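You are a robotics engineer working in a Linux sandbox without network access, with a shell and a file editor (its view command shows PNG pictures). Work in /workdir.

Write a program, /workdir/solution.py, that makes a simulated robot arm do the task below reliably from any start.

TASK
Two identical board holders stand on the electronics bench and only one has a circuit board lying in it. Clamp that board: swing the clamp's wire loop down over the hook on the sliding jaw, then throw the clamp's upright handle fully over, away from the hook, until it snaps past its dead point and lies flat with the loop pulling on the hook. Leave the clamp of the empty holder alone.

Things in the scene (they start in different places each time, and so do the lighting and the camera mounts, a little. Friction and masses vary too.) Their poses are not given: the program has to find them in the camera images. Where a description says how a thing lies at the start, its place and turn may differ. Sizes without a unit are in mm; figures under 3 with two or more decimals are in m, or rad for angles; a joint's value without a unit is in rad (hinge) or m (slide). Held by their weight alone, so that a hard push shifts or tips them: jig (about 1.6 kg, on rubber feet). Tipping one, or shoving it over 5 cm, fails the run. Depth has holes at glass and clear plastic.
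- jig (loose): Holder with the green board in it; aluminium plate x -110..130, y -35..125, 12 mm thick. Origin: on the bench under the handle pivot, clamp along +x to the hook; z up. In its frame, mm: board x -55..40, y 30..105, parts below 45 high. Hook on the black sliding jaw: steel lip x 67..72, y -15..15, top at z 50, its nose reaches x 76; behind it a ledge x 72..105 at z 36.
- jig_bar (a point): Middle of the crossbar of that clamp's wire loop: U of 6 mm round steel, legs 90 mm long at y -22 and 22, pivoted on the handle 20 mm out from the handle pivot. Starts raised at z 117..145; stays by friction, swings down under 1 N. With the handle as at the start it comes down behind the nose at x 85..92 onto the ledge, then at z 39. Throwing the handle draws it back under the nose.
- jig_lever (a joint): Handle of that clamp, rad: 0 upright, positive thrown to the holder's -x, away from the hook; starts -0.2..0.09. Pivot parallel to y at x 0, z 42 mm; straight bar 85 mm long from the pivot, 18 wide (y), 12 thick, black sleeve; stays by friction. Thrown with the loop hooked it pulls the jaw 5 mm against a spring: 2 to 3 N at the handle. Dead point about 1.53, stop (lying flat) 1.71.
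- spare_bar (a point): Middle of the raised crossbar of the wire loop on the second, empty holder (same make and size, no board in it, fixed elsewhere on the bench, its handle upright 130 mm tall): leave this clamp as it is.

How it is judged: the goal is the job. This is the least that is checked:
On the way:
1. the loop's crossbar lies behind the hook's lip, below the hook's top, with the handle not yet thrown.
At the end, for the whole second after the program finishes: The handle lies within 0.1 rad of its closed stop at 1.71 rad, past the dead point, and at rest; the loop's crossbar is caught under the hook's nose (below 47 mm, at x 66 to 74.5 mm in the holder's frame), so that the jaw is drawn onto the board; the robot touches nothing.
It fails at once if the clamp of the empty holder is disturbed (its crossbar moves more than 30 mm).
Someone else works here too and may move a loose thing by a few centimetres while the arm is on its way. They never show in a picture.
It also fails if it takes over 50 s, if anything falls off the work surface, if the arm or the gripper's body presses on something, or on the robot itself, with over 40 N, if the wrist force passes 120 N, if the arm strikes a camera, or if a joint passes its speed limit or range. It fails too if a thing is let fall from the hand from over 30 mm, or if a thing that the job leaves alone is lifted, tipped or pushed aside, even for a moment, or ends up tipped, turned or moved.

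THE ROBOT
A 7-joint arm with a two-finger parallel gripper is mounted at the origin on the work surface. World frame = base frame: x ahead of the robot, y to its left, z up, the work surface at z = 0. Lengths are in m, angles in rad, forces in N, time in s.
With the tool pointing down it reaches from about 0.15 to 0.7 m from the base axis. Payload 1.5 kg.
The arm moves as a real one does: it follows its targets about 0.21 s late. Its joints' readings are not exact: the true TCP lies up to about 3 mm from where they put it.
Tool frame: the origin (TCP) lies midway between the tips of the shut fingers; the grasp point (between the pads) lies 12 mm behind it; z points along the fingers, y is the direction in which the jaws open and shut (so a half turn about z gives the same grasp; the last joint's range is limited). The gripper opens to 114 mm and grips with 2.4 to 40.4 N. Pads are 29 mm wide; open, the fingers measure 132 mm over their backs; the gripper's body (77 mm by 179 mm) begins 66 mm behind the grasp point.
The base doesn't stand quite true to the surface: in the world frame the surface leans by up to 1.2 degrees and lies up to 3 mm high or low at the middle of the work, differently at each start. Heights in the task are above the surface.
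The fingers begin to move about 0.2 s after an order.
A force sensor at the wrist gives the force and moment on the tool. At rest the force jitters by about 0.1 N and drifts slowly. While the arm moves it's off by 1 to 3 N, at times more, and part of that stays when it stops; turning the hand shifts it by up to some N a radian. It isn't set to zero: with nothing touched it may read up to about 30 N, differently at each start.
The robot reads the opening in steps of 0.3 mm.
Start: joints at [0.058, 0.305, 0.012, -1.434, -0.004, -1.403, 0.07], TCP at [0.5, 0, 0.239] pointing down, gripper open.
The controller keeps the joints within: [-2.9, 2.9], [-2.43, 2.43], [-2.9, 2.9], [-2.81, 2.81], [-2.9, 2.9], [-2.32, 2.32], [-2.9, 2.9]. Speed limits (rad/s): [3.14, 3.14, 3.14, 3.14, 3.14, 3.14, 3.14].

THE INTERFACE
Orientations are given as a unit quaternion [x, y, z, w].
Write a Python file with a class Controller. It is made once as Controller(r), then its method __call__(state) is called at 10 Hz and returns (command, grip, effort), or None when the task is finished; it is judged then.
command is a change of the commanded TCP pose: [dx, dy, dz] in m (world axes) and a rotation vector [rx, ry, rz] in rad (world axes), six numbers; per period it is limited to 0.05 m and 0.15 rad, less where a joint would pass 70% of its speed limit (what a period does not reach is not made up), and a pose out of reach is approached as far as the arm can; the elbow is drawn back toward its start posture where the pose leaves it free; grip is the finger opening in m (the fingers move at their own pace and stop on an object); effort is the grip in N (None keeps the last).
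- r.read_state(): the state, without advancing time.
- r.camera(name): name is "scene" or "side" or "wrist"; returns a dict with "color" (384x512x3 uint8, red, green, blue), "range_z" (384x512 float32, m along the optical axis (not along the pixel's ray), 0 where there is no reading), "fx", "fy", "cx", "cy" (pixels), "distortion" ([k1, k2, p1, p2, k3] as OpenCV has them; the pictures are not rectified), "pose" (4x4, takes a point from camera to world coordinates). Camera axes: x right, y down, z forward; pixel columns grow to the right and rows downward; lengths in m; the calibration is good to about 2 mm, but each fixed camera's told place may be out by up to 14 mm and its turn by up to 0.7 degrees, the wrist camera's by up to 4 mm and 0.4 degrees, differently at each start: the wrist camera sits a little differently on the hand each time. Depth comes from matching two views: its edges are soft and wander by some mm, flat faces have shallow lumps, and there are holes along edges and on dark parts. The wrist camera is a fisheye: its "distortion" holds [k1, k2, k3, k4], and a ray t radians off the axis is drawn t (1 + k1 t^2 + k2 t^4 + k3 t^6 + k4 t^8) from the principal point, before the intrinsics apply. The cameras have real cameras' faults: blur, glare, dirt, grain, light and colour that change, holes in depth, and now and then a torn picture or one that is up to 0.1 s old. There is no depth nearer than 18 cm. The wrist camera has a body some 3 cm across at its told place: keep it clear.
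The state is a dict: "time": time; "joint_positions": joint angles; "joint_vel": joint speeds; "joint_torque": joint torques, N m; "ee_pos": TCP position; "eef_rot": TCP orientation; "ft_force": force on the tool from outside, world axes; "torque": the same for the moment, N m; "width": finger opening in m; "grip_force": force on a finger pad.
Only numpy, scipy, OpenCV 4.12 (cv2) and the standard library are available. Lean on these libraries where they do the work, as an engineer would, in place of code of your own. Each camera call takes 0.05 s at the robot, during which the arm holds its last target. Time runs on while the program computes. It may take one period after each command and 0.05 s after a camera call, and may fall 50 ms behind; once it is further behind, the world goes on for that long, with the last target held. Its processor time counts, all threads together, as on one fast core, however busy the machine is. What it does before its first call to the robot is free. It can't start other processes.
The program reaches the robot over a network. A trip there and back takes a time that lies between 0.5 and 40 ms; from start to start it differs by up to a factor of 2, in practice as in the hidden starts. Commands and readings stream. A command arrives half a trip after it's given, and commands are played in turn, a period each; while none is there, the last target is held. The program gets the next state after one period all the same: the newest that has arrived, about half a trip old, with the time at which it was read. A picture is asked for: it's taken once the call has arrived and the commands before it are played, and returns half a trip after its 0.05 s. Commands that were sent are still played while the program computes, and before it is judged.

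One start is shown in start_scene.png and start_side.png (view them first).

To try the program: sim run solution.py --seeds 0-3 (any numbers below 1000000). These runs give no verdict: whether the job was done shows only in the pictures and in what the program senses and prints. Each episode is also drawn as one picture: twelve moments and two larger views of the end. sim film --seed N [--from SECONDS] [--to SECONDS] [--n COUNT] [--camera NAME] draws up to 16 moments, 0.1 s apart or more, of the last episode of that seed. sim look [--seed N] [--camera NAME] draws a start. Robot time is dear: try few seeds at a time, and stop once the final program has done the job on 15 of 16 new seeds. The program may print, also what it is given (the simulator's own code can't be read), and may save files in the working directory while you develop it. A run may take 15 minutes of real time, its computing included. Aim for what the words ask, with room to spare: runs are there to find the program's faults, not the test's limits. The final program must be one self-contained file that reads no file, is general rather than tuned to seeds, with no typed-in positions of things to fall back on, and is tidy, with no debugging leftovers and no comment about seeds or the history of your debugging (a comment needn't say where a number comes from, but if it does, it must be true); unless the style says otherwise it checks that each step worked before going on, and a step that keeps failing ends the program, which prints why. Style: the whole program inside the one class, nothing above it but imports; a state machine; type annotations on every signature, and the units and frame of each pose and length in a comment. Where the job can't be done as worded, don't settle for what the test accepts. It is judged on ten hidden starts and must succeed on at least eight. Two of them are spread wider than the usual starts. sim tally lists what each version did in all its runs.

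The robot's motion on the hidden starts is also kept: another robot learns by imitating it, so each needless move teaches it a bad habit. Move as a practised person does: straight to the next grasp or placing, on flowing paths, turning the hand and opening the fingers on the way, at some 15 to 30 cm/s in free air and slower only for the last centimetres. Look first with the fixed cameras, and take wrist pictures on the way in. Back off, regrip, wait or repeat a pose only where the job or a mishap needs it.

View /workdir/start_scene.png

View /workdir/start_side.png

```bash
cd /workdir; ls -la; sim --help; nproc; python3 -c "import cv2,scipy,numpy;print(cv2.__version__,scipy.__version__,numpy.__version__)"; python3 -c "import matplotlib"
```

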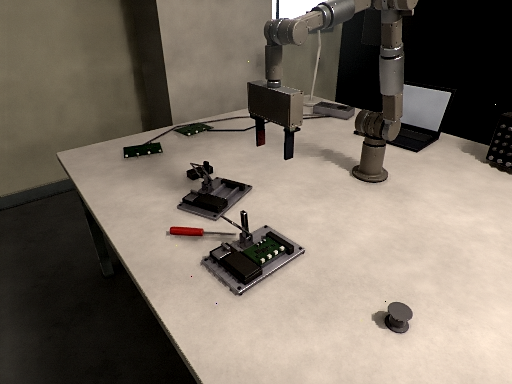

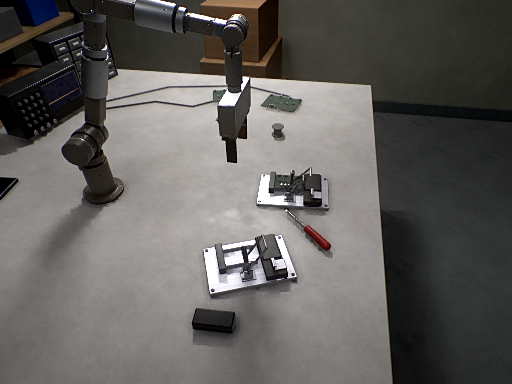

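```text
total 528
drwxr-xr-x  3 agent agent   4096 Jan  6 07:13 .
drwxr-xr-x 23 root  root    4096 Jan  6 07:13 ..
drwxr-xr-x  2 agent agent   4096 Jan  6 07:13 pics
-rw-r--r--  1 agent agent 251979 Jan  1  1970 start_scene.png
-rw-r--r--  1 agent agent 272763 Jan  1  1970 start_side.png
usage: sim [-h] {run,look,film,tally} ...

positional arguments:
  {run,look,film,tally}

options:
  -h, --help            show this help message and exit
4
4.12.0 1.16.1 2.3.5
Traceback (most recent call last):
  File "<string>", line 1, in <module>
    import matplotlib
ModuleNotFoundError: No module named 'matplotlib'
```

```bash
cd /workdir; for c in run look film tally; do sim $c --help; done; ls pics; sim look --seed 1 --camera wrist; sim look --seed 1
python3 -c "
import cv2
a=cv2.imread('start_scene.png')[140:310,150:330];b=cv2.imread('start_side.png')[150:320,180:360]
cv2.imwrite('z.png',cv2.resize(cv2.hconcat([a,b]),None,fx=4.5,fy=4.5,interpolation=cv2.INTER_CUBIC))"
```

View /workdir/z.png

```text
usage: sim run [-h] [--seeds SEEDS] [--film] program

positional arguments:
  program

options:
  -h, --help     show this help message and exit
  --seeds SEEDS
  --film
usage: sim look [-h] [--seed SEED] [--camera CAMERA]

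options:
  -h, --help       show this help message and exit
  --seed SEED
  --camera CAMERA
usage: sim film [-h] [--seed SEED] [--from START] [--to STOP] [--n N]
                [--camera CAMERA]

options:
  -h, --help       show this help message and exit
  --seed SEED
  --from START
  --to STOP
  --n N
  --camera CAMERA
usage: sim tally [-h] [program]

positional arguments:
  program

options:
  -h, --help  show this help message and exit
picture: /workdir/pics/look_1.png
picture: /workdir/pics/look_2.png
```

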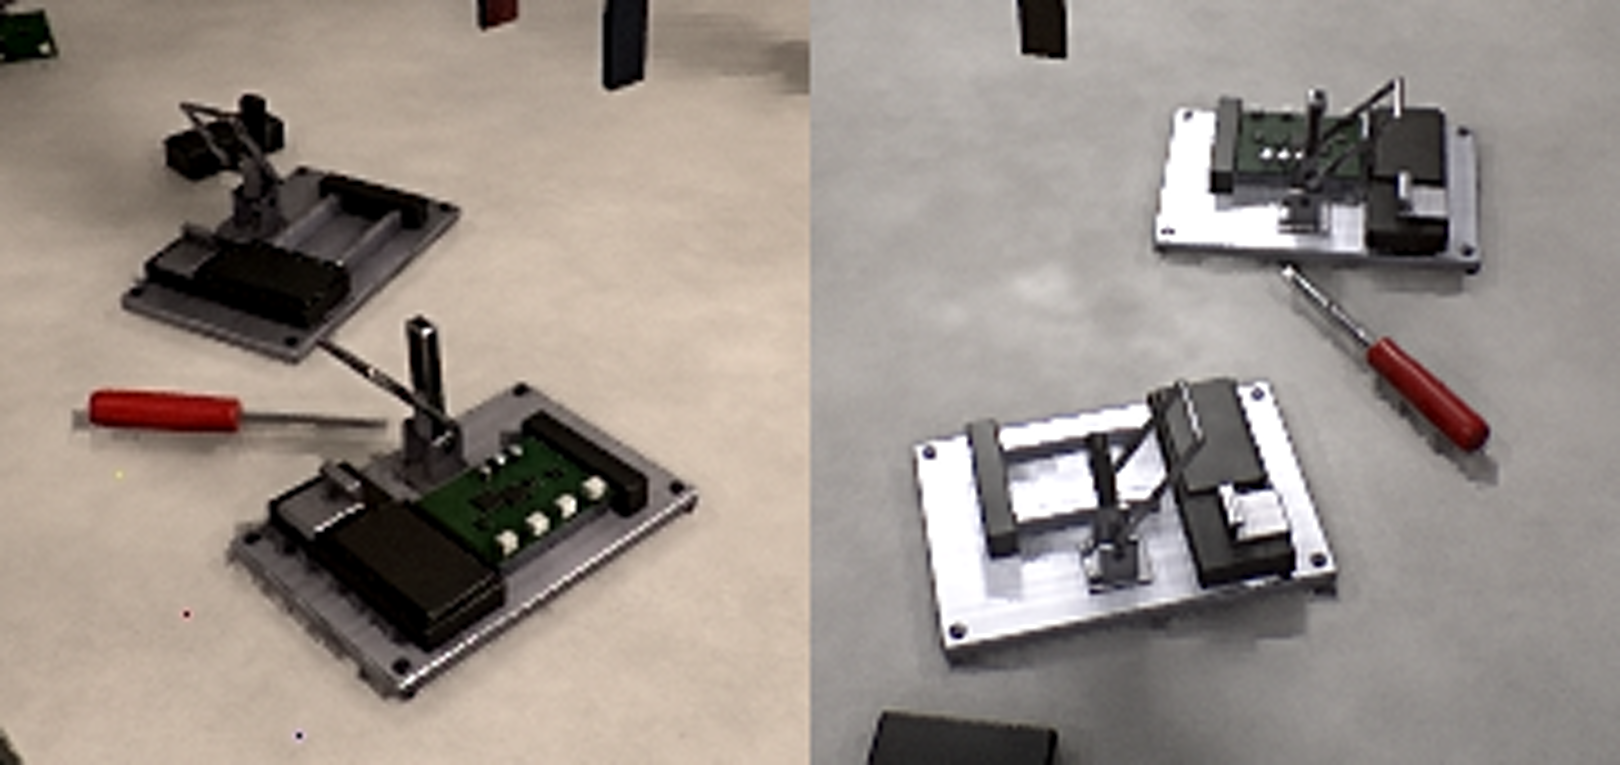

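View /workdir/pics/look_1.png

View /workdir/pics/look_2.png

```bash
cd /workdir; mkdir -p data; cat > grab.py <<'E'
import numpy as np, pickle, time
class Controller:
    def __init__(s,r): s.r=r
    def __call__(s,st):
        d={n:s.r.camera(n) for n in ("scene","side","wrist")}
        d['st']=st
        import os
        k=len(os.listdir('data'))
        pickle.dump(d,open('data/g%d.pkl'%time.time_ns(),'wb'))
        np.set_printoptions(precision=4,suppress=True)
        print(st)
        for n in ("scene","side","wrist"): print(n,{k:v for k,v in d[n].items() if k not in('color','range_z')})
        return None
E
time sim run grab.py --seeds 0-0; ls data
```

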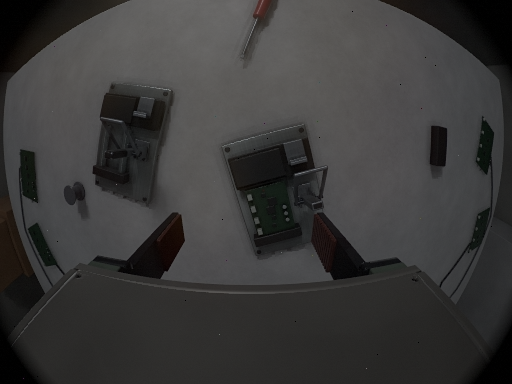

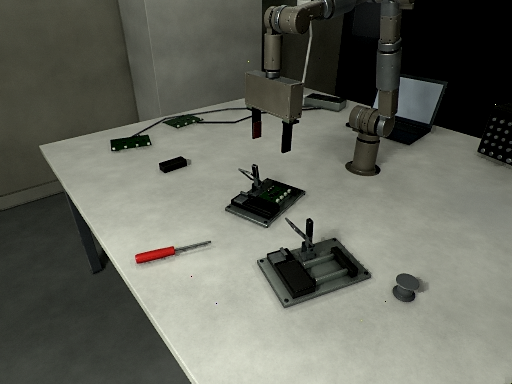

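```text
seed 0: ran (1.47 s)
  peaks (forces smoothed over 0.04 s; joint_speed as a share of its limit): {'wrist_N': 0.74, 'joint_speed': 0.01}
  printed:
    {'time': 0.0, 'joint_positions': array([ 0.0599,  0.3093,  0.0145, -1.4386,  0.0006, -1.4008,  0.0691]), 'joint_vel': array([ 0.0031, -0.0007,  0.003 ,  0.0028, -0.0053, -0.0001,  0.003 ]), 'joint_torque': array([ -0.2798, -15.1802,  -0.7045,   8.2617,  -0.3692,  -0.2613,
             0.0043]), 'ee_pos': array([0.499 , 0.0036, 0.2344]), 'eef_rot': array([ 1.    ,  0.0022, -0.0037, -0.0023]), 'ft_force': array([  7.1602,  14.0351, -23.5262]), 'torque': array([ 0.2563, -0.1902, -0.0372]), 'grip_force': 0.0, 'width': 0.11416299999999999}
    scene {'fx': 345.69066666666663, 'fy': 345.25333333333333, 'cx': 259.22266666666667, 'cy': 191.72933333333333, 'distortion': array([-0.0562,  0.0644,  0.0006,  0.0008, -0.0208]), 'pose': array([[-0.7849,  0.3239, -0.5282,  1.0828],
           [ 0.6193,  0.4399, -0.6504,  0.6785],
           [ 0.0217, -0.8376, -0.5459,  0.6745],
           [ 0.    ,  0.    ,  0.    ,  1.    ]])}
    side {'fx': 369.11466666666666, 'fy': 369.11466666666666, 'cx': 255.5, 'cy': 191.5, 'distortion': array([-0.,  0.,  0.,  0.,  0.]), 'pose': array([[ 0.9749,  0.1386, -0.1743,  0.7444],
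           [ 0.2226, -0.5897,  0.7763, -0.8971],
           [ 0.0048, -0.7956, -0.6058,  0.7969],
           [ 0.    ,  0.    ,  0.    ,  1.    ]])}
    wrist {'fx': 212.11599999999999, 'fy': 212.38000000000002, 'cx': 252.66799999999998, 'cy': 190.9, 'distortion': array([-0.0184, -0.0012, -0.0013,  0.    ]), 'pose': array([[ 0.0045, -0.9588, -0.284 ,  0.578 ],
           [-1.    , -0.0055,  0.0026,  0.0003],
           [-0.0041,  0.284 , -0.9588,  0.3999],
           [ 0.    ,  0.    ,  0.    ,  1.    ]])}
1 run
g1799219624847209295.pkl

real	0m4.266s
user	0m0.028s
sys	0m0.019s
```

```bash
cd /workdir; sed -i '/print/d' grab.py; sim run grab.py --seeds 1-11 | tail -3; cat > lib.py <<'E'
import numpy as np, pickle, glob, cv2
def load(): return [pickle.load(open(f,'rb')) for f in sorted(glob.glob('data/g*.pkl'))]
E
python3 -c "
from lib import *
D=load()
for n in ('wrist','side'):
  ims=[d[n]['color'][...,::-1] for d in D]
  cv2.imwrite(n+'.png',cv2.vconcat([cv2.hconcat(ims[i:i+4]) for i in (0,4,8)]))
d=D[0]
cv2.imwrite('z.png',cv2.hconcat([cv2.applyColorMap(np.clip((d[n]['range_z']-a)/(b-a)*255,0,255).astype('uint8'),cv2.COLORMAP_TURBO) for n,a,b in (('scene',.5,1.4),('side',.7,1.6),('wrist',.15,.5))]))
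"
```

View /workdir/wrist.png

View /workdir/side.png

View /workdir/z.png

```text
seed 11: ran (1.49 s)
  peaks (forces smoothed over 0.04 s; joint_speed as a share of its limit): {'wrist_N': 0.47, 'joint_speed': 0.01}
11 run
```

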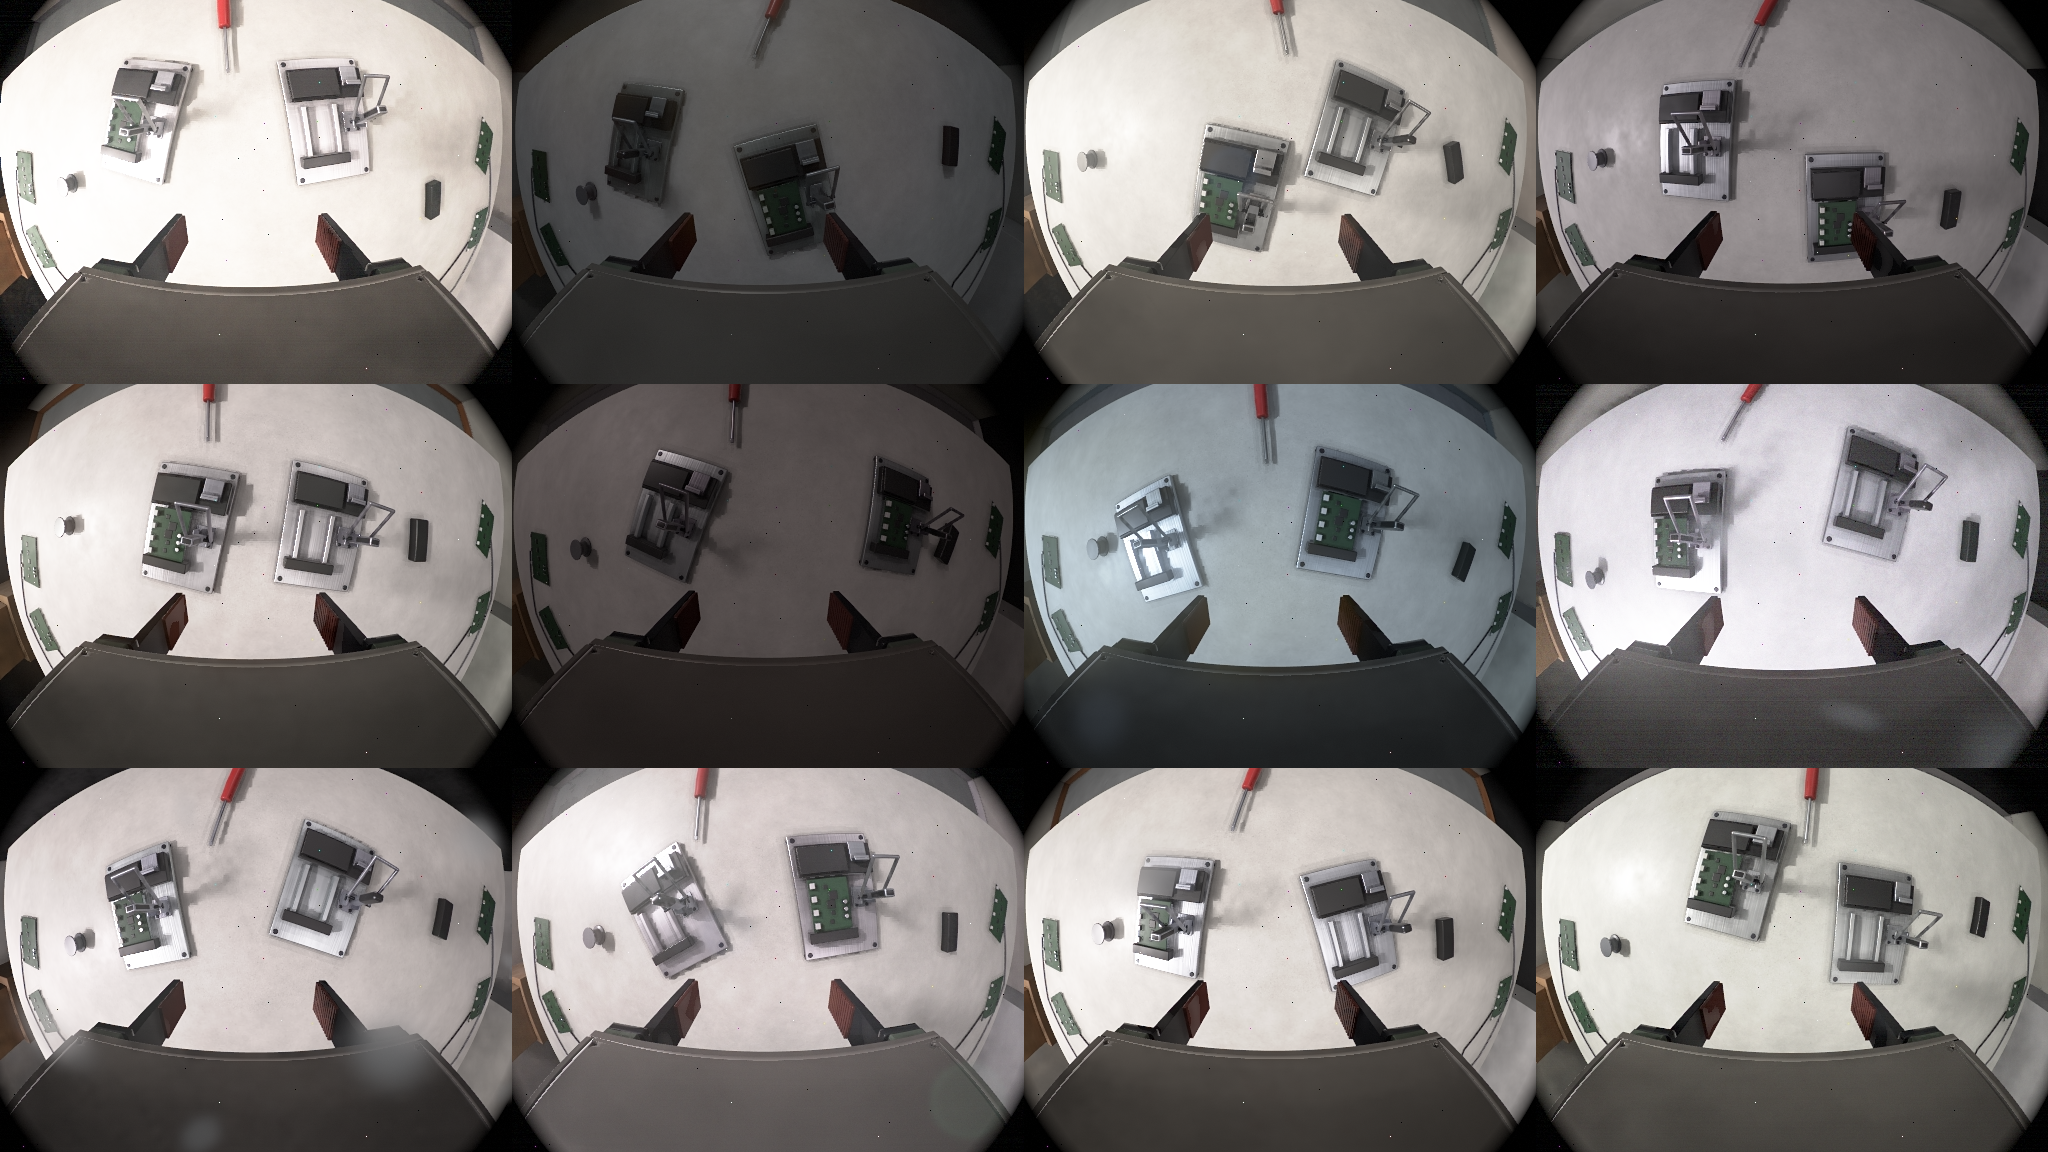

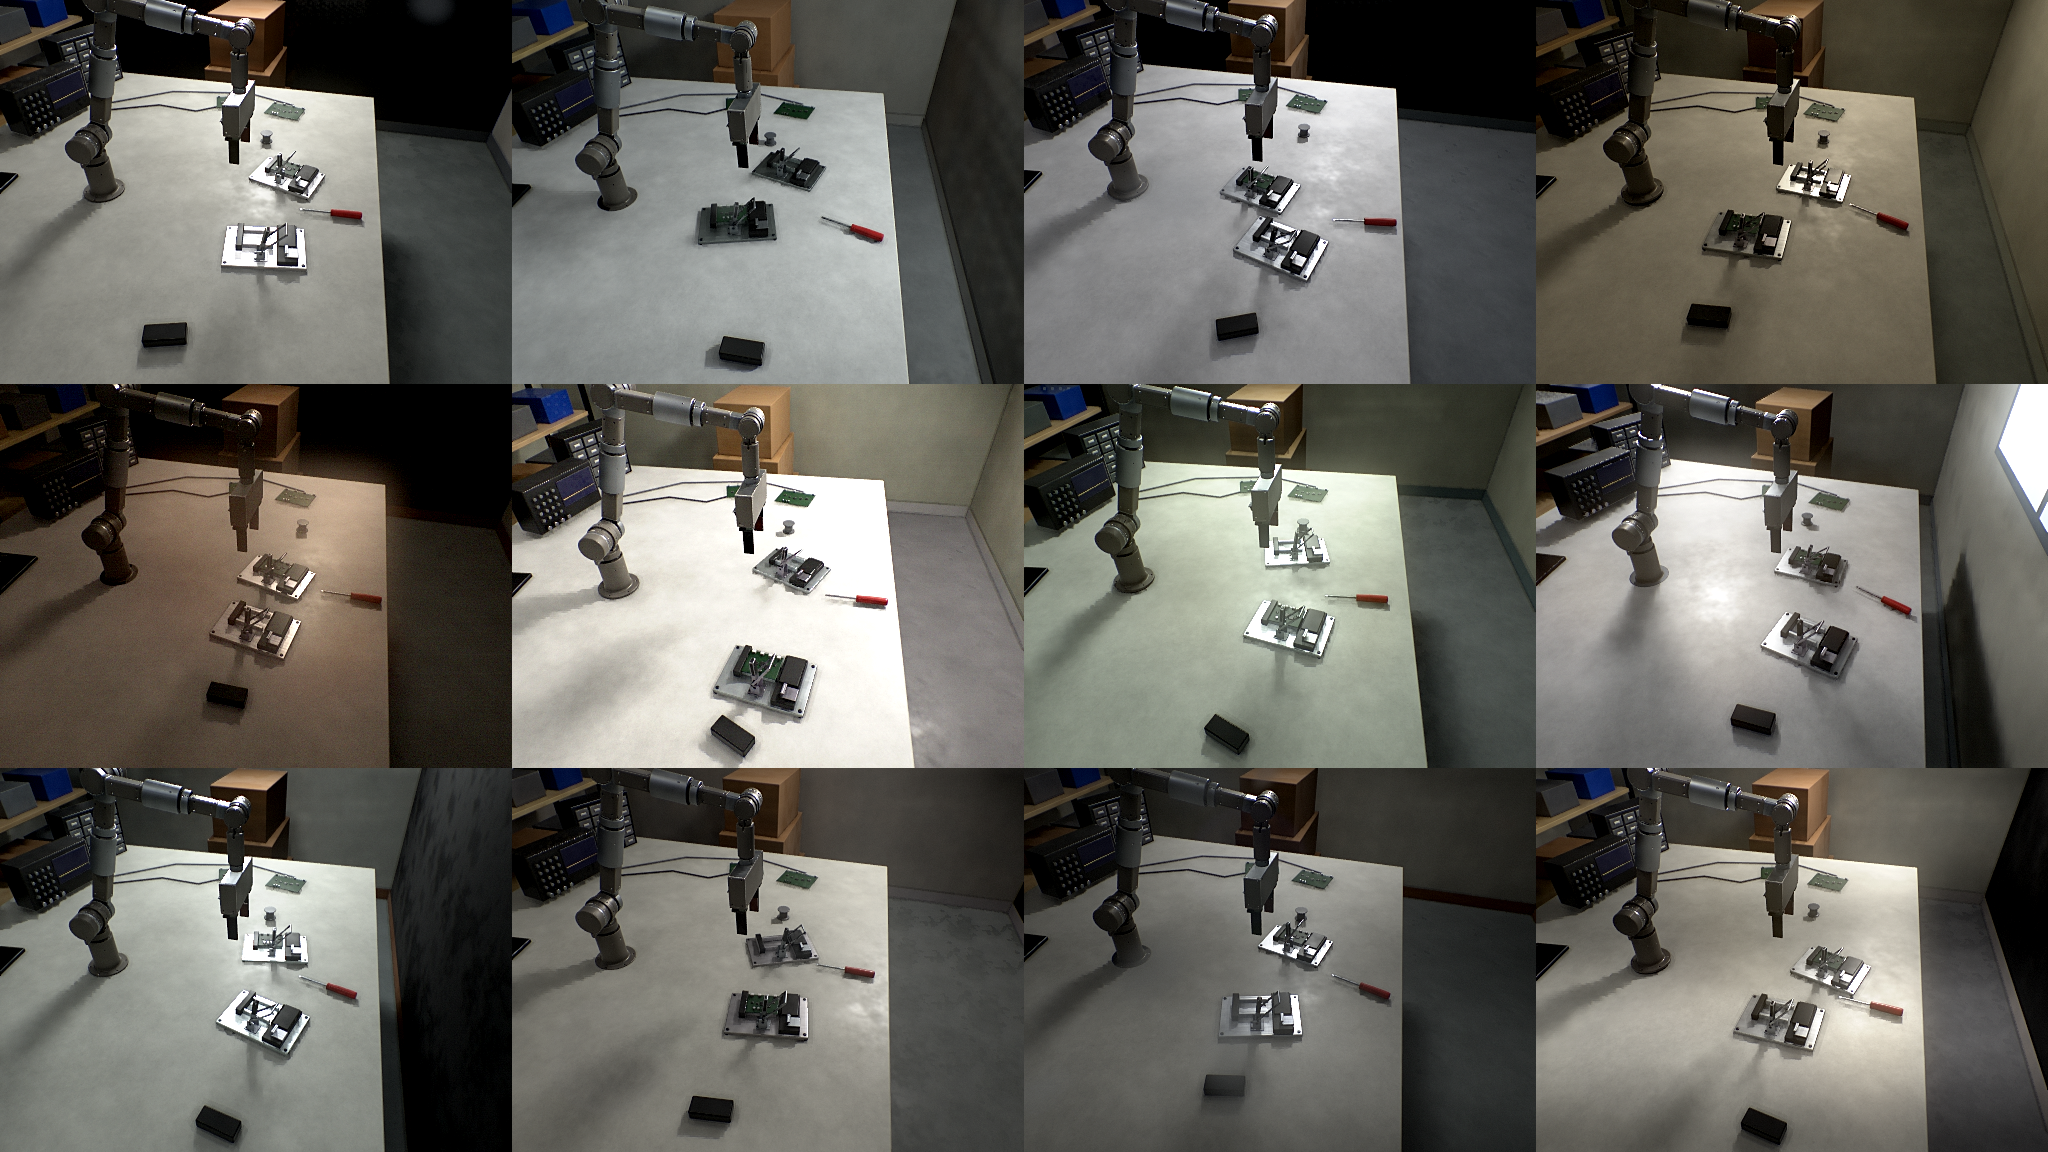

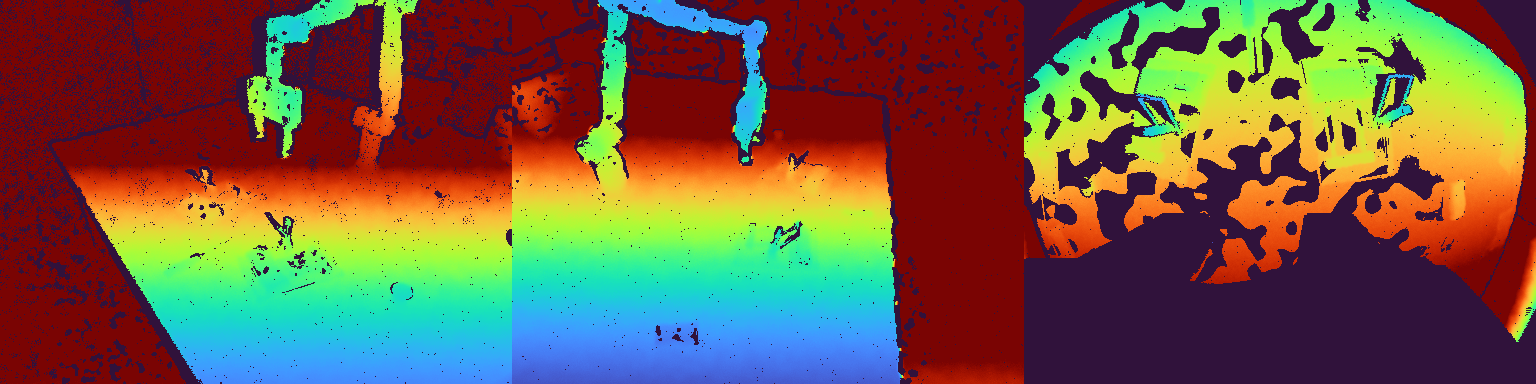

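```bash
cd /workdir; cat >> lib.py <<'E'
_R={}
def rays(c,fish):
    k=(c['fx'],c['cx'],fish)
    if k not in _R:
        K=np.array([[c['fx'],0,c['cx']],[0,c['fy'],c['cy']],[0,0,1]])
        uv=np.stack(np.meshgrid(np.arange(512.),np.arange(384.)),-1).reshape(-1,1,2)
        xy=(cv2.fisheye.undistortPoints if fish else cv2.undistortPoints)(uv,K,np.array(c['distortion'],float)).reshape(384,512,2)
        _R[k]=np.dstack([xy,np.ones((384,512))])
    return _R[k]
def cloud(c,fish):
    z=c['range_z'];m=z>0
    P=(rays(c,fish)*z[...,None])[m]@c['pose'][:3,:3].T+c['pose'][:3,3]
    return P,c['color'][m]
def plane(P):
    Q=P[(P[:,0]>.2)&(P[:,0]<.85)&(abs(P[:,1])<.5)&(abs(P[:,2])<.04)]
    A=np.c_[Q[:,:2],np.ones(len(Q))];m=np.ones(len(Q),bool)
    for t in (.015,.008,.005,.004,.004):
        w=np.linalg.lstsq(A[m],Q[m,2],rcond=None)[0];m=abs(A@w-Q[:,2])<t
    return w,(A@w-Q[:,2])[m].std()
def hmap(P,C,res=.003):
    i=((.9-P[:,0])/res).astype(int);j=((.5-P[:,1])/res).astype(int);H,W=int(.7/res),int(1/res)
    m=(i>=0)&(i<H)&(j>=0)&(j<W)&(P[:,2]<.17);o=np.argsort(P[m,2])
    h=np.full((H,W),-1.);h[i[m][o],j[m][o]]=P[m,2][o]
    c=np.zeros((H,W,3),'uint8');c[i[m][o],j[m][o]]=C[m][o]
    v=cv2.applyColorMap(np.clip((h+.005)/.07*255,0,255).astype('uint8'),cv2.COLORMAP_TURBO);v[h<-.5]=0
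    return v,c[...,::-1]
E
python3 -c "
from lib import *
np.set_printoptions(precision=4,suppress=True)
D=load();rows=[]
for k,d in enumerate(D):
  r=[]
  for n in ('scene','side','wrist'):
    P,C=cloud(d[n],n=='wrist');w,s=plane(P);print(k,n,w,round(w@[.55,0,1],4),round(s,4))
    P[:,2]-=P[:,:2]@w[:2]+w[2]
    r.append(hmap(P,C)[0])
  rows.append(cv2.hconcat(r))
cv2.imwrite('z.png',cv2.resize(cv2.vconcat([rows[i] for i in (0,1,5)]),None,fx=2,fy=2,interpolation=0))
"
```

View /workdir/z.png

```text
0 scene [-0.009   0.0192  0.0092] 0.0042 0.0019
0 side [-0.0112  0.0172  0.0084] 0.0023 0.0019
0 wrist [-0.0006  0.0179  0.0071] 0.0067 0.0011
1 scene [-0.0146  0.0046 -0.0034] -0.0115 0.0019
1 side [-0.0212 -0.002   0.0021] -0.0096 0.002
1 wrist [-0.0171  0.0015  0.0139] 0.0045 0.0011
2 scene [ 0.0036  0.0246 -0.0156] -0.0136 0.0019
2 side [ 0.0113  0.0184 -0.0103] -0.0041 0.002
2 wrist [ 0.0049  0.0117 -0.0011] 0.0016 0.0011
3 scene [ 0.0234  0.0015 -0.0182] -0.0054 0.0019
3 side [ 0.0213 -0.0046 -0.0224] -0.0107 0.0019
3 wrist [ 0.0191  0.0101 -0.0074] 0.0031 0.0011
4 scene [-0.0185 -0.0029  0.0251] 0.0149 0.0019
4 side [-0.0186  0.0031  0.0166] 0.0064 0.002
4 wrist [-0.0124 -0.0012  0.0087] 0.0018 0.0011
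5 scene [-0.0046  0.0124  0.0072] 0.0047 0.0019
5 side [ 0.0016  0.023  -0.    ] 0.0009 0.002
5 wrist [ 0.0011  0.0178 -0.0035] -0.0029 0.0011
6 scene [ 0.0033  0.0203 -0.0044] -0.0026 0.0019
6 side [0.008  0.017  0.0002] 0.0046 0.002
6 wrist [0.0063 0.0162 0.0027] 0.0062 0.0011
7 scene [-0.0104  0.0051  0.0107] 0.005 0.0019
7 side [-0.0058  0.0026  0.0052] 0.002 0.002
7 wrist [-0.015   0.0067  0.0152] 0.0069 0.0011
8 scene [-0.0002 -0.01   -0.0035] -0.0036 0.0019
8 side [-0.0127 -0.0062  0.0041] -0.0029 0.002
8 wrist [-0.0067 -0.0042  0.006 ] 0.0023 0.0011
9 scene [-0.0099  0.0014 -0.0051] -0.0106 0.0019
9 side [-0.0182  0.002   0.0038] -0.0062 0.002
9 wrist [-0.0079 -0.0074  0.0083] 0.0039 0.0011
10 scene [-0.0087  0.0127  0.006 ] 0.0012 0.0019
10 side [-0.019   0.0173  0.0231] 0.0127 0.002
10 wrist [-0.0124  0.012   0.0093] 0.0025 0.0011
11 scene [ 0.0024 -0.0098 -0.0038] -0.0025 0.0019
11 side [ 0.0079 -0.0033 -0.0007] 0.0036 0.002
11 wrist [ 0.008  -0.0111 -0.0063] -0.0019 0.0011
```

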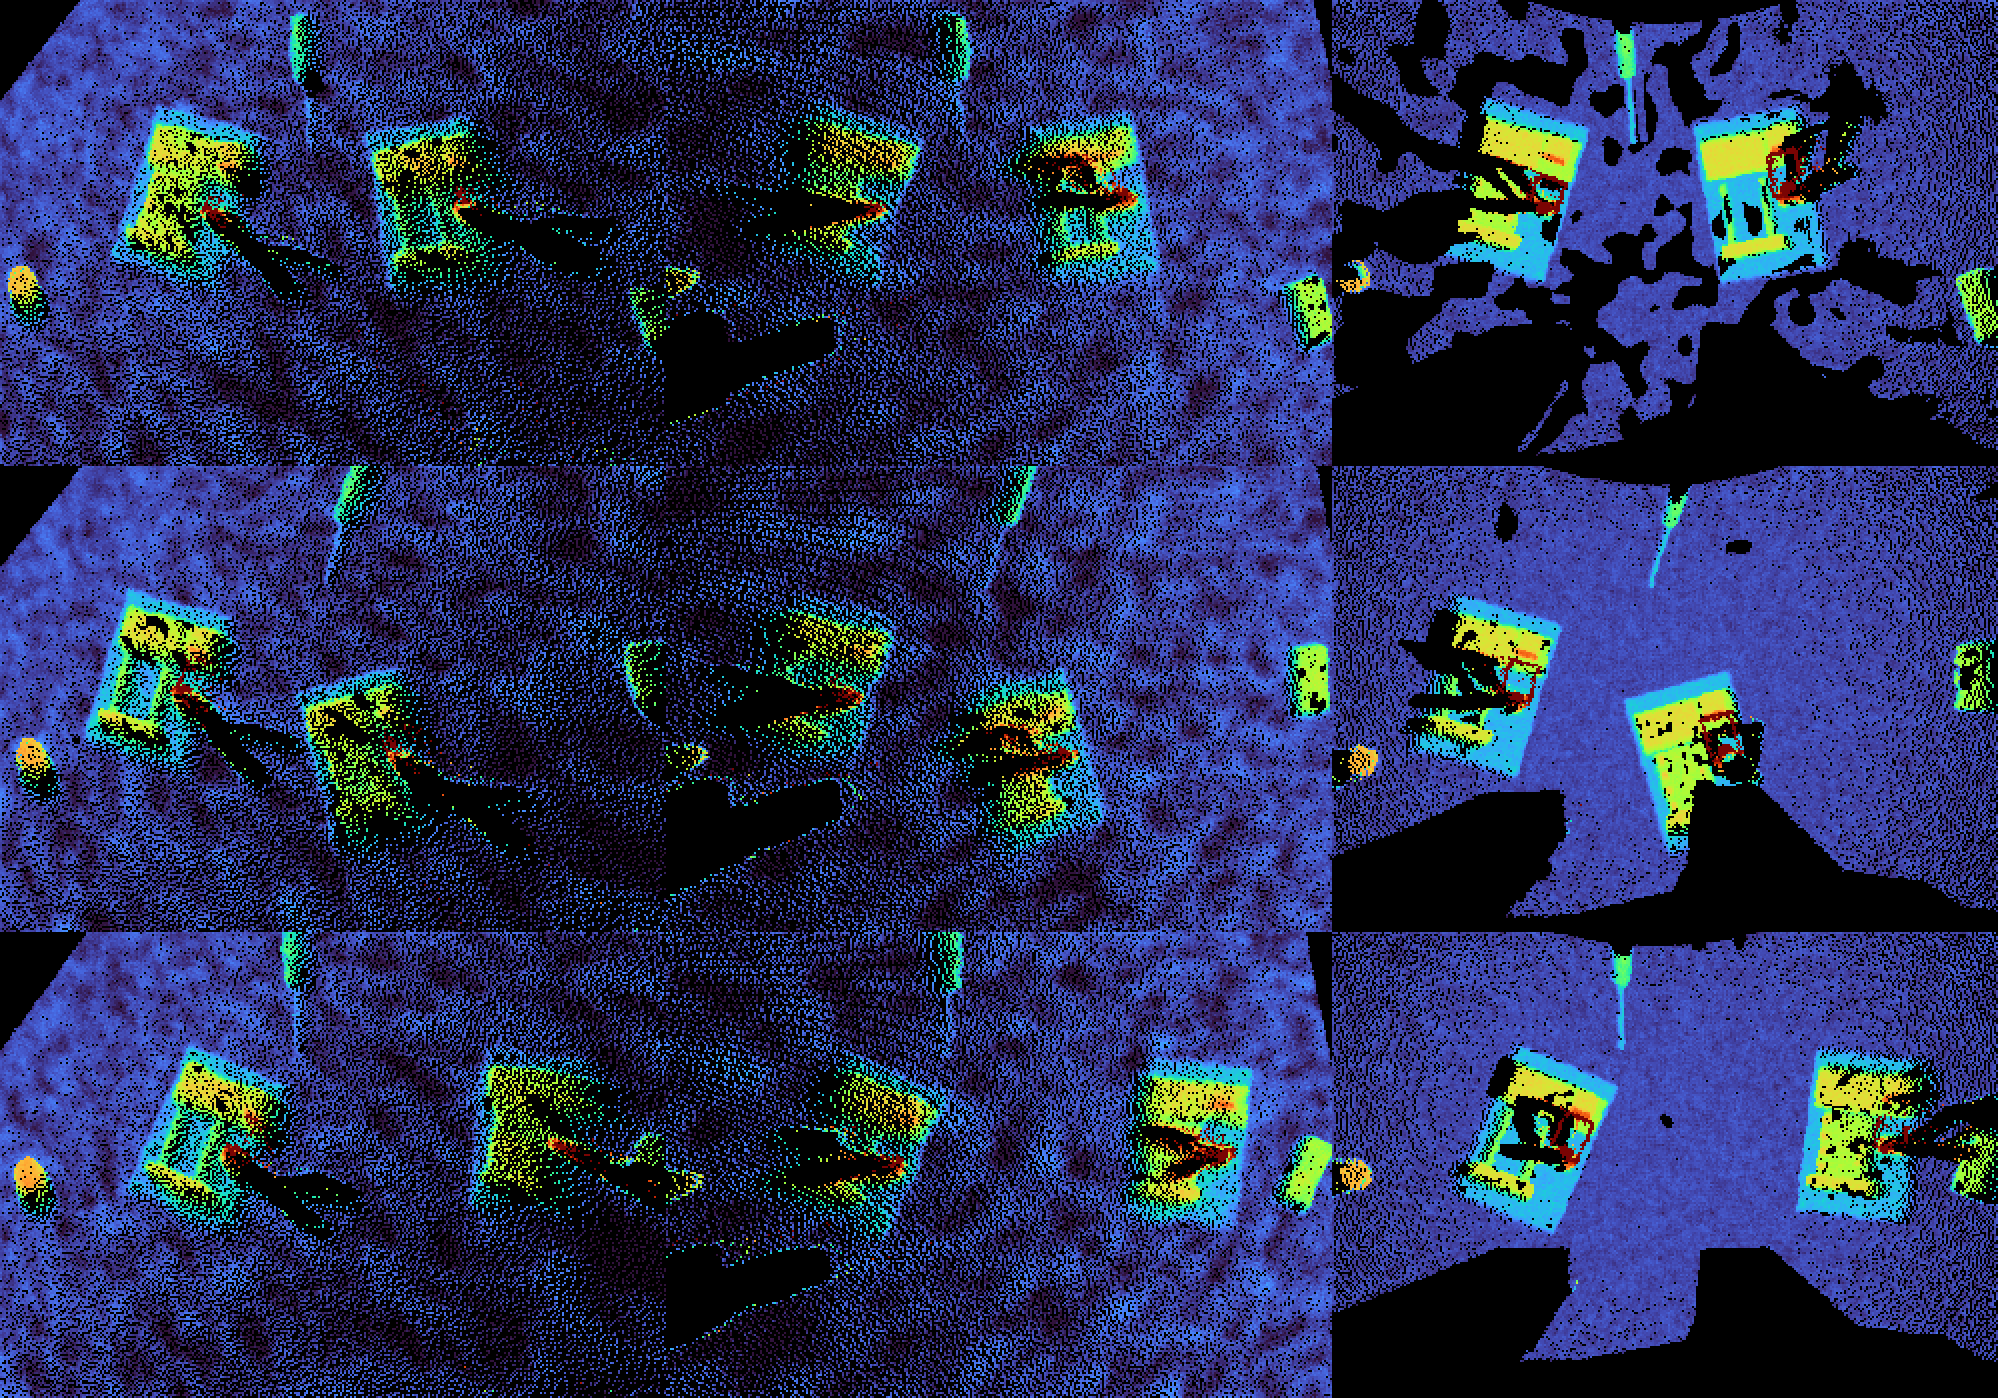

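```bash
cd /workdir; cat > model.py <<'E'
from lib import *
from scipy.optimize import least_squares
from scipy import ndimage as ni
np.set_printoptions(precision=4,suppress=True)
D=load();acc=[]
B=np.array([[-110,130,-35,125,0,12],[42,105,-20,112,0,34],[-75,-55,25,110,0,34]])/1000
def sdf(Q):
    c=(B[:,0::2]+B[:,1::2])/2;h=(B[:,1::2]-B[:,0::2])/2
    q=abs(Q[:,None]-c)-h
    return np.minimum((np.linalg.norm(np.maximum(q,0),axis=2)+np.minimum(q.max(2),0)).min(1),Q[:,2])
def loc(P,p):
    c,s=np.cos(p[2]),np.sin(p[2]);d=P[:,:2]-p[:2]
    return np.c_[d[:,0]*c+d[:,1]*s,-d[:,0]*s+d[:,1]*c,P[:,2]]
for k,d in enumerate(D):
    P,C=cloud(d['wrist'],True);w,s=plane(P);n=np.array([-w[0],-w[1],1]);n/=np.linalg.norm(n)
    ex=np.cross([0,1,0],n);ex/=np.linalg.norm(ex);P=(P-[0,0,w[2]])@np.c_[ex,np.cross(n,ex),n]
    T=P[(P[:,2]>.09)&(P[:,2]<.13)&(abs(P[:,1])<.45)&(P[:,0]>.3)&(P[:,0]<.8)]
    for _ in range(2):
        if len(T)<10: break
        t=T[np.argmax([(np.linalg.norm(T[:,:2]-a[:2],axis=1)<.015).sum() for a in T])]
        T=T[np.linalg.norm(T[:,:2]-t[:2],axis=1)>.1]
        m=np.linalg.norm(P[:,:2]-t[:2]-[0,.04],axis=1)<.19
        Q=P[m&(P[:,2]<.04)][::6]
        r=min((least_squares(lambda p:sdf(loc(Q,p)),[t[0]-.01,t[1],y],loss='cauchy',f_scale=.003,x_scale=[1,1,10]) for y in(-.4,0,.4)),key=lambda r:r.cost)
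        L=loc(P[m],r.x);b=(abs(L[:,0])<.03)&(abs(L[:,1]-.068)<.012)
        print(k,r.x,r.cost/len(Q)*1e6,np.median(L[b,2]))
        acc.append((L,C[m],np.median(L[b,2])>.02))
out=[]
for f in (True,False):
    L=np.vstack([a[0] for a in acc if a[2]==f]);C=np.vstack([a[1] for a in acc if a[2]==f])
    m=(abs(L[:,0]-.01)<.14)&(abs(L[:,1]-.045)<.1)&(L[:,2]<.065);L=L[m]*1000
    i=((L[:,0]+130)/2).astype(int);j=((145-L[:,1])/2).astype(int)
    h=np.array(ni.median(L[:,2],j*140+i,np.arange(14000))).reshape(100,140)
    v=cv2.resize(cv2.applyColorMap(np.clip(h/60*255,0,255).astype('uint8'),cv2.COLORMAP_TURBO),None,fx=7,fy=7,interpolation=0)
    for x in range(-120,150,20): cv2.line(v,(int((x+130)*3.5),0),(int((x+130)*3.5),700),(255,255,255));cv2.putText(v,str(x),(int((x+130)*3.5),12),0,.4,(255,255,255))
    for y in range(-40,150,20): cv2.line(v,(0,int((145-y)*3.5)),(980,int((145-y)*3.5)),(255,255,255));cv2.putText(v,str(y),(0,int((145-y)*3.5)),0,.4,(255,255,255))
    out.append(v)
    np.set_printoptions(linewidth=250)
    for y in(0,68,45): print('y',y,h[(145-y)//2].round().astype(int))
    for x in(-65,0,55,90): print('x',x,h[::-1,(x+130)//2].round().astype(int))
cv2.imwrite('z.png',cv2.hconcat(out))
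E
python3 model.py
```

View /workdir/z.png

```text
0 [ 0.5924  0.1783 -0.3006] 1.6822225869986767 0.03148095702086658
0 [ 0.6077 -0.1847  0.2015] 1.2384197588904273 0.011885760940971681
1 [ 0.4561 -0.0953  0.2762] 1.680402068103416 0.03112668280641291
1 [ 0.5472  0.2255 -0.2927] 1.0143417050362098 0.013156479504474754
2 [ 0.4388  0.0432 -0.2294] 2.4481377143002567 0.031092869593293264
2 [ 0.5699 -0.1979 -0.2495] 1.6986836493819502 0.011850414527759874
3 [ 0.5571  0.147  -0.095 ] 1.0929001872347357 0.012226995432053491
3 [ 0.4145 -0.1611  0.0712] 1.0718492818040446 0.03132336030699862
4 [ 0.5427  0.089  -0.2409] 1.786649153723043 0.03139617031387595
4 [ 0.5451 -0.1786 -0.1332] 1.2346174912881014 0.01199408681173944
5 [ 0.5616  0.1553 -0.4125] 1.0939227450537707 0.012502738799345468
5 [ 0.5814 -0.3341 -0.1009] 2.3536717723824703 0.031606251254785944
6 [ 0.5739 -0.1737 -0.1448] 2.145173405757794 0.031000593844090558
6 [0.5416 0.2127 0.2652] 1.2994854376222846 0.012302876439563423
7 [ 0.6126 -0.2038 -0.1892] 1.1729485238537847 0.011795742166704815
7 [ 0.5378  0.1615 -0.0777] 1.6758697050882911 0.03161060404580651
8 [ 0.5844 -0.179  -0.2837] 1.1361504764610522 0.0118545008878785
8 [0.569  0.1751 0.1426] 1.719168614479049 0.0314806832591521
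9 [0.5738 0.1493 0.4423] 1.147469057907206 0.01189724732469151
9 [ 0.5944 -0.1817  0.1825] 2.1284976804403324 0.03083037632942127
10 [ 0.5349  0.1791 -0.2317] 1.4213313863350745 0.031861783730967375
10 [ 0.5357 -0.1957  0.3063] 1.1386845493032751 0.011943031670592718
11 [ 0.6148  0.0626 -0.2804] 1.8190086827460226 0.03098261235717544
11 [ 0.52   -0.2125 -0.0249] 1.2581956789014415 0.011837972468834232
y 0 [ 0  0  0  0  0  0  2  2  7  8 12 12 12 14 12 13 13 13 12 13 12 12 12 13 11 12 12 12 12 12 12 12 12 13 13 13 13 12 12 12 12 12 12 13 13 12 13 13 12 13 13 13 13 13 15 17 16 18 21 38 59 62 -1 -1 20 18 21 16 53 21 17 18 18 16 14 14 14 13 12 13 12 13 13
 12 13 15 19 25 28 30 31 30 30 30 30 31 33 36 42 49 50 49 48 40 37 37 36 36 37 37 36 36 37 36 37 36 34 30 21 14 13 13 13 13 13 12 12 11 11 10  6  0  1  0  0  0  0  0  0  0]
y 68 [ 0  1  1  1  1  0  1  3  8  8 12 12 11 12 12 12 11 12 12 13 13 12 15 14 23 20 31 36 35 36 36 36 36 36 36 36 33 32 31 30 31 30 31 32 31 32 31 31 30 31 31 32 31 32 31 31 31 31 32 32 32 32 33 32 32 32 32 32 32 32 32 31 32 31 30 30 30 31 31 31 30 31 30
 29 29 24 28 31 32 33 34 36 36 37 36 36 36 36 37 36 36 37 36 36 36 36 36 36 37 36 36 37 35 35 33 30 30 28 19 14 13 12 12 12 12 13 12 11 12 10  7  1  1  0  0  0  0  0  0  0]
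y 45 [ 0  0  0  0  0  0  1  4 10 10 12 13 13 12 12 13 12 13 13 13 12 12 14 15 24 22 32 35 36 35 36 37 37 37 36 35 34 32 31 31 30 30 30 30 31 32 32 36 38 37 33 31 32 35 36 38 34 33 32 34 36 38 36 35 35 31 30 31 31 31 31 30 30 30 30 30 30 31 31 31 31 30 30
 29 22 19 26 31 32 35 36 36 36 36 37 36 36 37 36 36 36 36 36 36 36 36 37 37 37 37 36 36 36 35 35 30 28 20 19 14 13 12 13 12 12 13 12 12 11  9  5  2  1  0  0  0  0  0  1  0]
x -65 [ 1  1  1  1  0  1  0  0  1  1  6 10 12 13 13 12 13 13 12 12 12 12 12 12 12 13 12 12 12 12 12 13 13 11 12 13 14 24 25 34 36 36 36 36 37 36 36 36 37 37 36 36 36 37 36 36 36 36 36 36 36 36 36 37 36 36 36 36 36 36 36 36 36 36 37 37 37 37 37 37 37 37 37
 36 34 27 14 12 12 11  7  0  1  0  2  0  0 -1 -1  0]
x 0 [ 0  0  0  0  1  0  0  0  2  1  0  3  9 12 13 13 13 13 13 13 24 45 50 64 64 16 47 18 17 20 19 42 41 61 25 40 36 15 54 62 39 -1 25 27 30 31 31 30 31 31 32 30 31 31 32 32 32 31 32 33 31 32 31 31 30 31 31 31 30 30 30 30 31 32 34 37 37 37 31 30 12 12 12
 11 11 13 13 13 12  9  2  0 -1  1  0  0  0  0  0  0]
x 55 [ 0  0  0  0  0  0  0  0  0  1  3  8 12 19 27 29 30 31 30 30 31 31 30 30 30 30 31 30 30 31 30 30 30 31 31 30 30 31 32 30 32 36 36 36 36 36 37 36 37 36 36 36 36 37 36 36 37 36 36 36 36 36 37 36 36 36 36 36 35 36 36 36 36 37 37 36 36 36 36 36 36 36 36
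 36 32 31 25 14 13  6  1  3  0  0  0 -1 -1  0  0  0]
x 90 [ 0  1  0 -1  1  0  0  1  0  0  1  7 11 13 26 30 30 30 32 32 33 36 36 36 36 37 37 36 37 37 37 36 36 37 36 35 34 31 32 33 33 35 36 37 37 36 36 36 36 36 36 36 36 36 36 36 36 37 37 37 36 36 36 36 36 36 36 37 37 36 36 37 37 36 36 37 36 36 37 36 36 36 36
 36 34 25 15 13  9  7  0  0 -1  0  0  0  0  0  0  0]
y 0 [ 0  0  1  0  0  0  1  2  7 10 12 13 13 12 12 12 12 12 12 12 12 12 12 12 12 12 12 12 12 12 12 12 12 12 12 13 12 13 12 12 12 12 12 12 12 12 12 12 12 13 12 12 12 13 15 16 17 24 23 27 35 50 60 40  0  0 54 65 60 54 19 16 16 15 14 13 11 12 12 12 11 12 12
 12 12 13 21 27 29 30 30 30 30 30 30 30 31 43 43 48 50 49 47 41 38 36 36 36 36 36 36 36 35 36 36 36 34 30 22 16 12 12 12 12 12 11 11 11 11  7  4  1  0  0  0  0  0  0  1  0]
y 68 [ 0  0 -1  0 -1  0  0  3  4  9  9 11 12 12 12 12 12 12 12 11 11 12 12 14 13 21 28 32 35 35 36 36 36 36 35 34 32 18 12 12 12 12 11 12 12 12 12 12 12 12 12 12 12 12 12 11 12 11 12 12 12 12 12 12 12 12 12 12 12 12 12 12 12 12 12 13 11 12 12 13 12 11 12
 12 12 13 21 32 32 34 35 36 36 36 35 36 36 36 36 37 36 36 37 36 37 36 36 36 36 36 36 36 36 35 33 31 26 22 15 14 13 13 12 11 11 12 12 10 10  8  5  1  1  0  0  0  0  0 -1  0]
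y 45 [-1 -1  0  0 -1  1  2  4  7  9 11 11 12 12 11 12 11 12 12 12 12 12 12 12 15 21 28 33 36 36 36 36 36 36 36 35 31 19 13 14 13 13 14 13 13 12 14 12 13 12 13 12 14 13 13 14 13 13 12 13 13 12 12 12 12 12 13 13 13 13 12 12 14 12 12 13 13 13 13 13 13 13 12
 12 12 16 23 30 32 34 35 36 36 37 36 36 36 36 36 36 36 36 36 36 36 36 36 35 36 36 36 36 36 34 34 33 27 24 17 13 12 12 12 12 13 13 11 11  9  8  4  3  1  1  0  0  0  1  0  0]
x -65 [ 0  0 -1  0  0  1 -1  0  1  3 10 11 13 13 12 12 13 12 12 13 12 12 12 12 12 12 12 12 12 12 12 13 12 16 12 11 14 25 30 35 36 37 36 36 36 36 36 36 36 36 35 36 36 37 36 36 36 36 36 36 36 36 36 37 36 36 36 36 36 35 36 36 36 36 36 36 36 36 36 36 35 36 36
 35 30 13 12 12 10  6  2  0  1  0  0  0  0  0  0  0]
x 0 [ 0  1 -1  0  1  1  0  0  0  0  6  8 12 12 12 37 13 53 15 31 30 54 62 59  0  0  0  0 61 51  0 64 64 63 25 19 15 14 56 15 35 20 21 23 26 27 27 24 17 12 11 13 13 12 12 12 12 12 12 12 12 12 12 12 12 12 12 12 12 12 12 15 16 17 25 27 28 20 14 12 13 12 12
 13 12 12 12 12 11  4  2  0  0  0  1  0  1  0  0  0]
x 55 [ 0  0  0  0  0  0  1  0  0  0  6  8 13 25 29 29 30 30 29 29 30 30 31 30 30 30 30 30 31 30 29 30 30 30 30 30 30 31 31 34 35 36 36 37 36 36 36 36 37 36 36 35 36 36 36 36 36 36 36 37 37 36 36 36 36 36 37 36 36 37 36 36 36 36 36 36 37 36 36 36 36 36 36
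 35 32 26 14 11 10  6  0  0 -1  1  0 -1 -1 -1  1  0]
x 90 [ 1  0  0  0  0 -1  0 -1 -1  1  4 10 12 20 29 29 30 30 31 34 35 36 36 36 36 36 36 36 36 36 36 36 36 36 34 34 31 32 32 33 34 35 36 36 36 36 36 36 36 36 36 36 36 36 36 37 36 36 36 36 35 36 36 36 36 37 36 37 36 36 36 35 36 36 36 36 36 37 36 36 36 36 36
 34 31 22 12 12 10  2  0 -1  0  0  1  1  0 -1  0  0]
```

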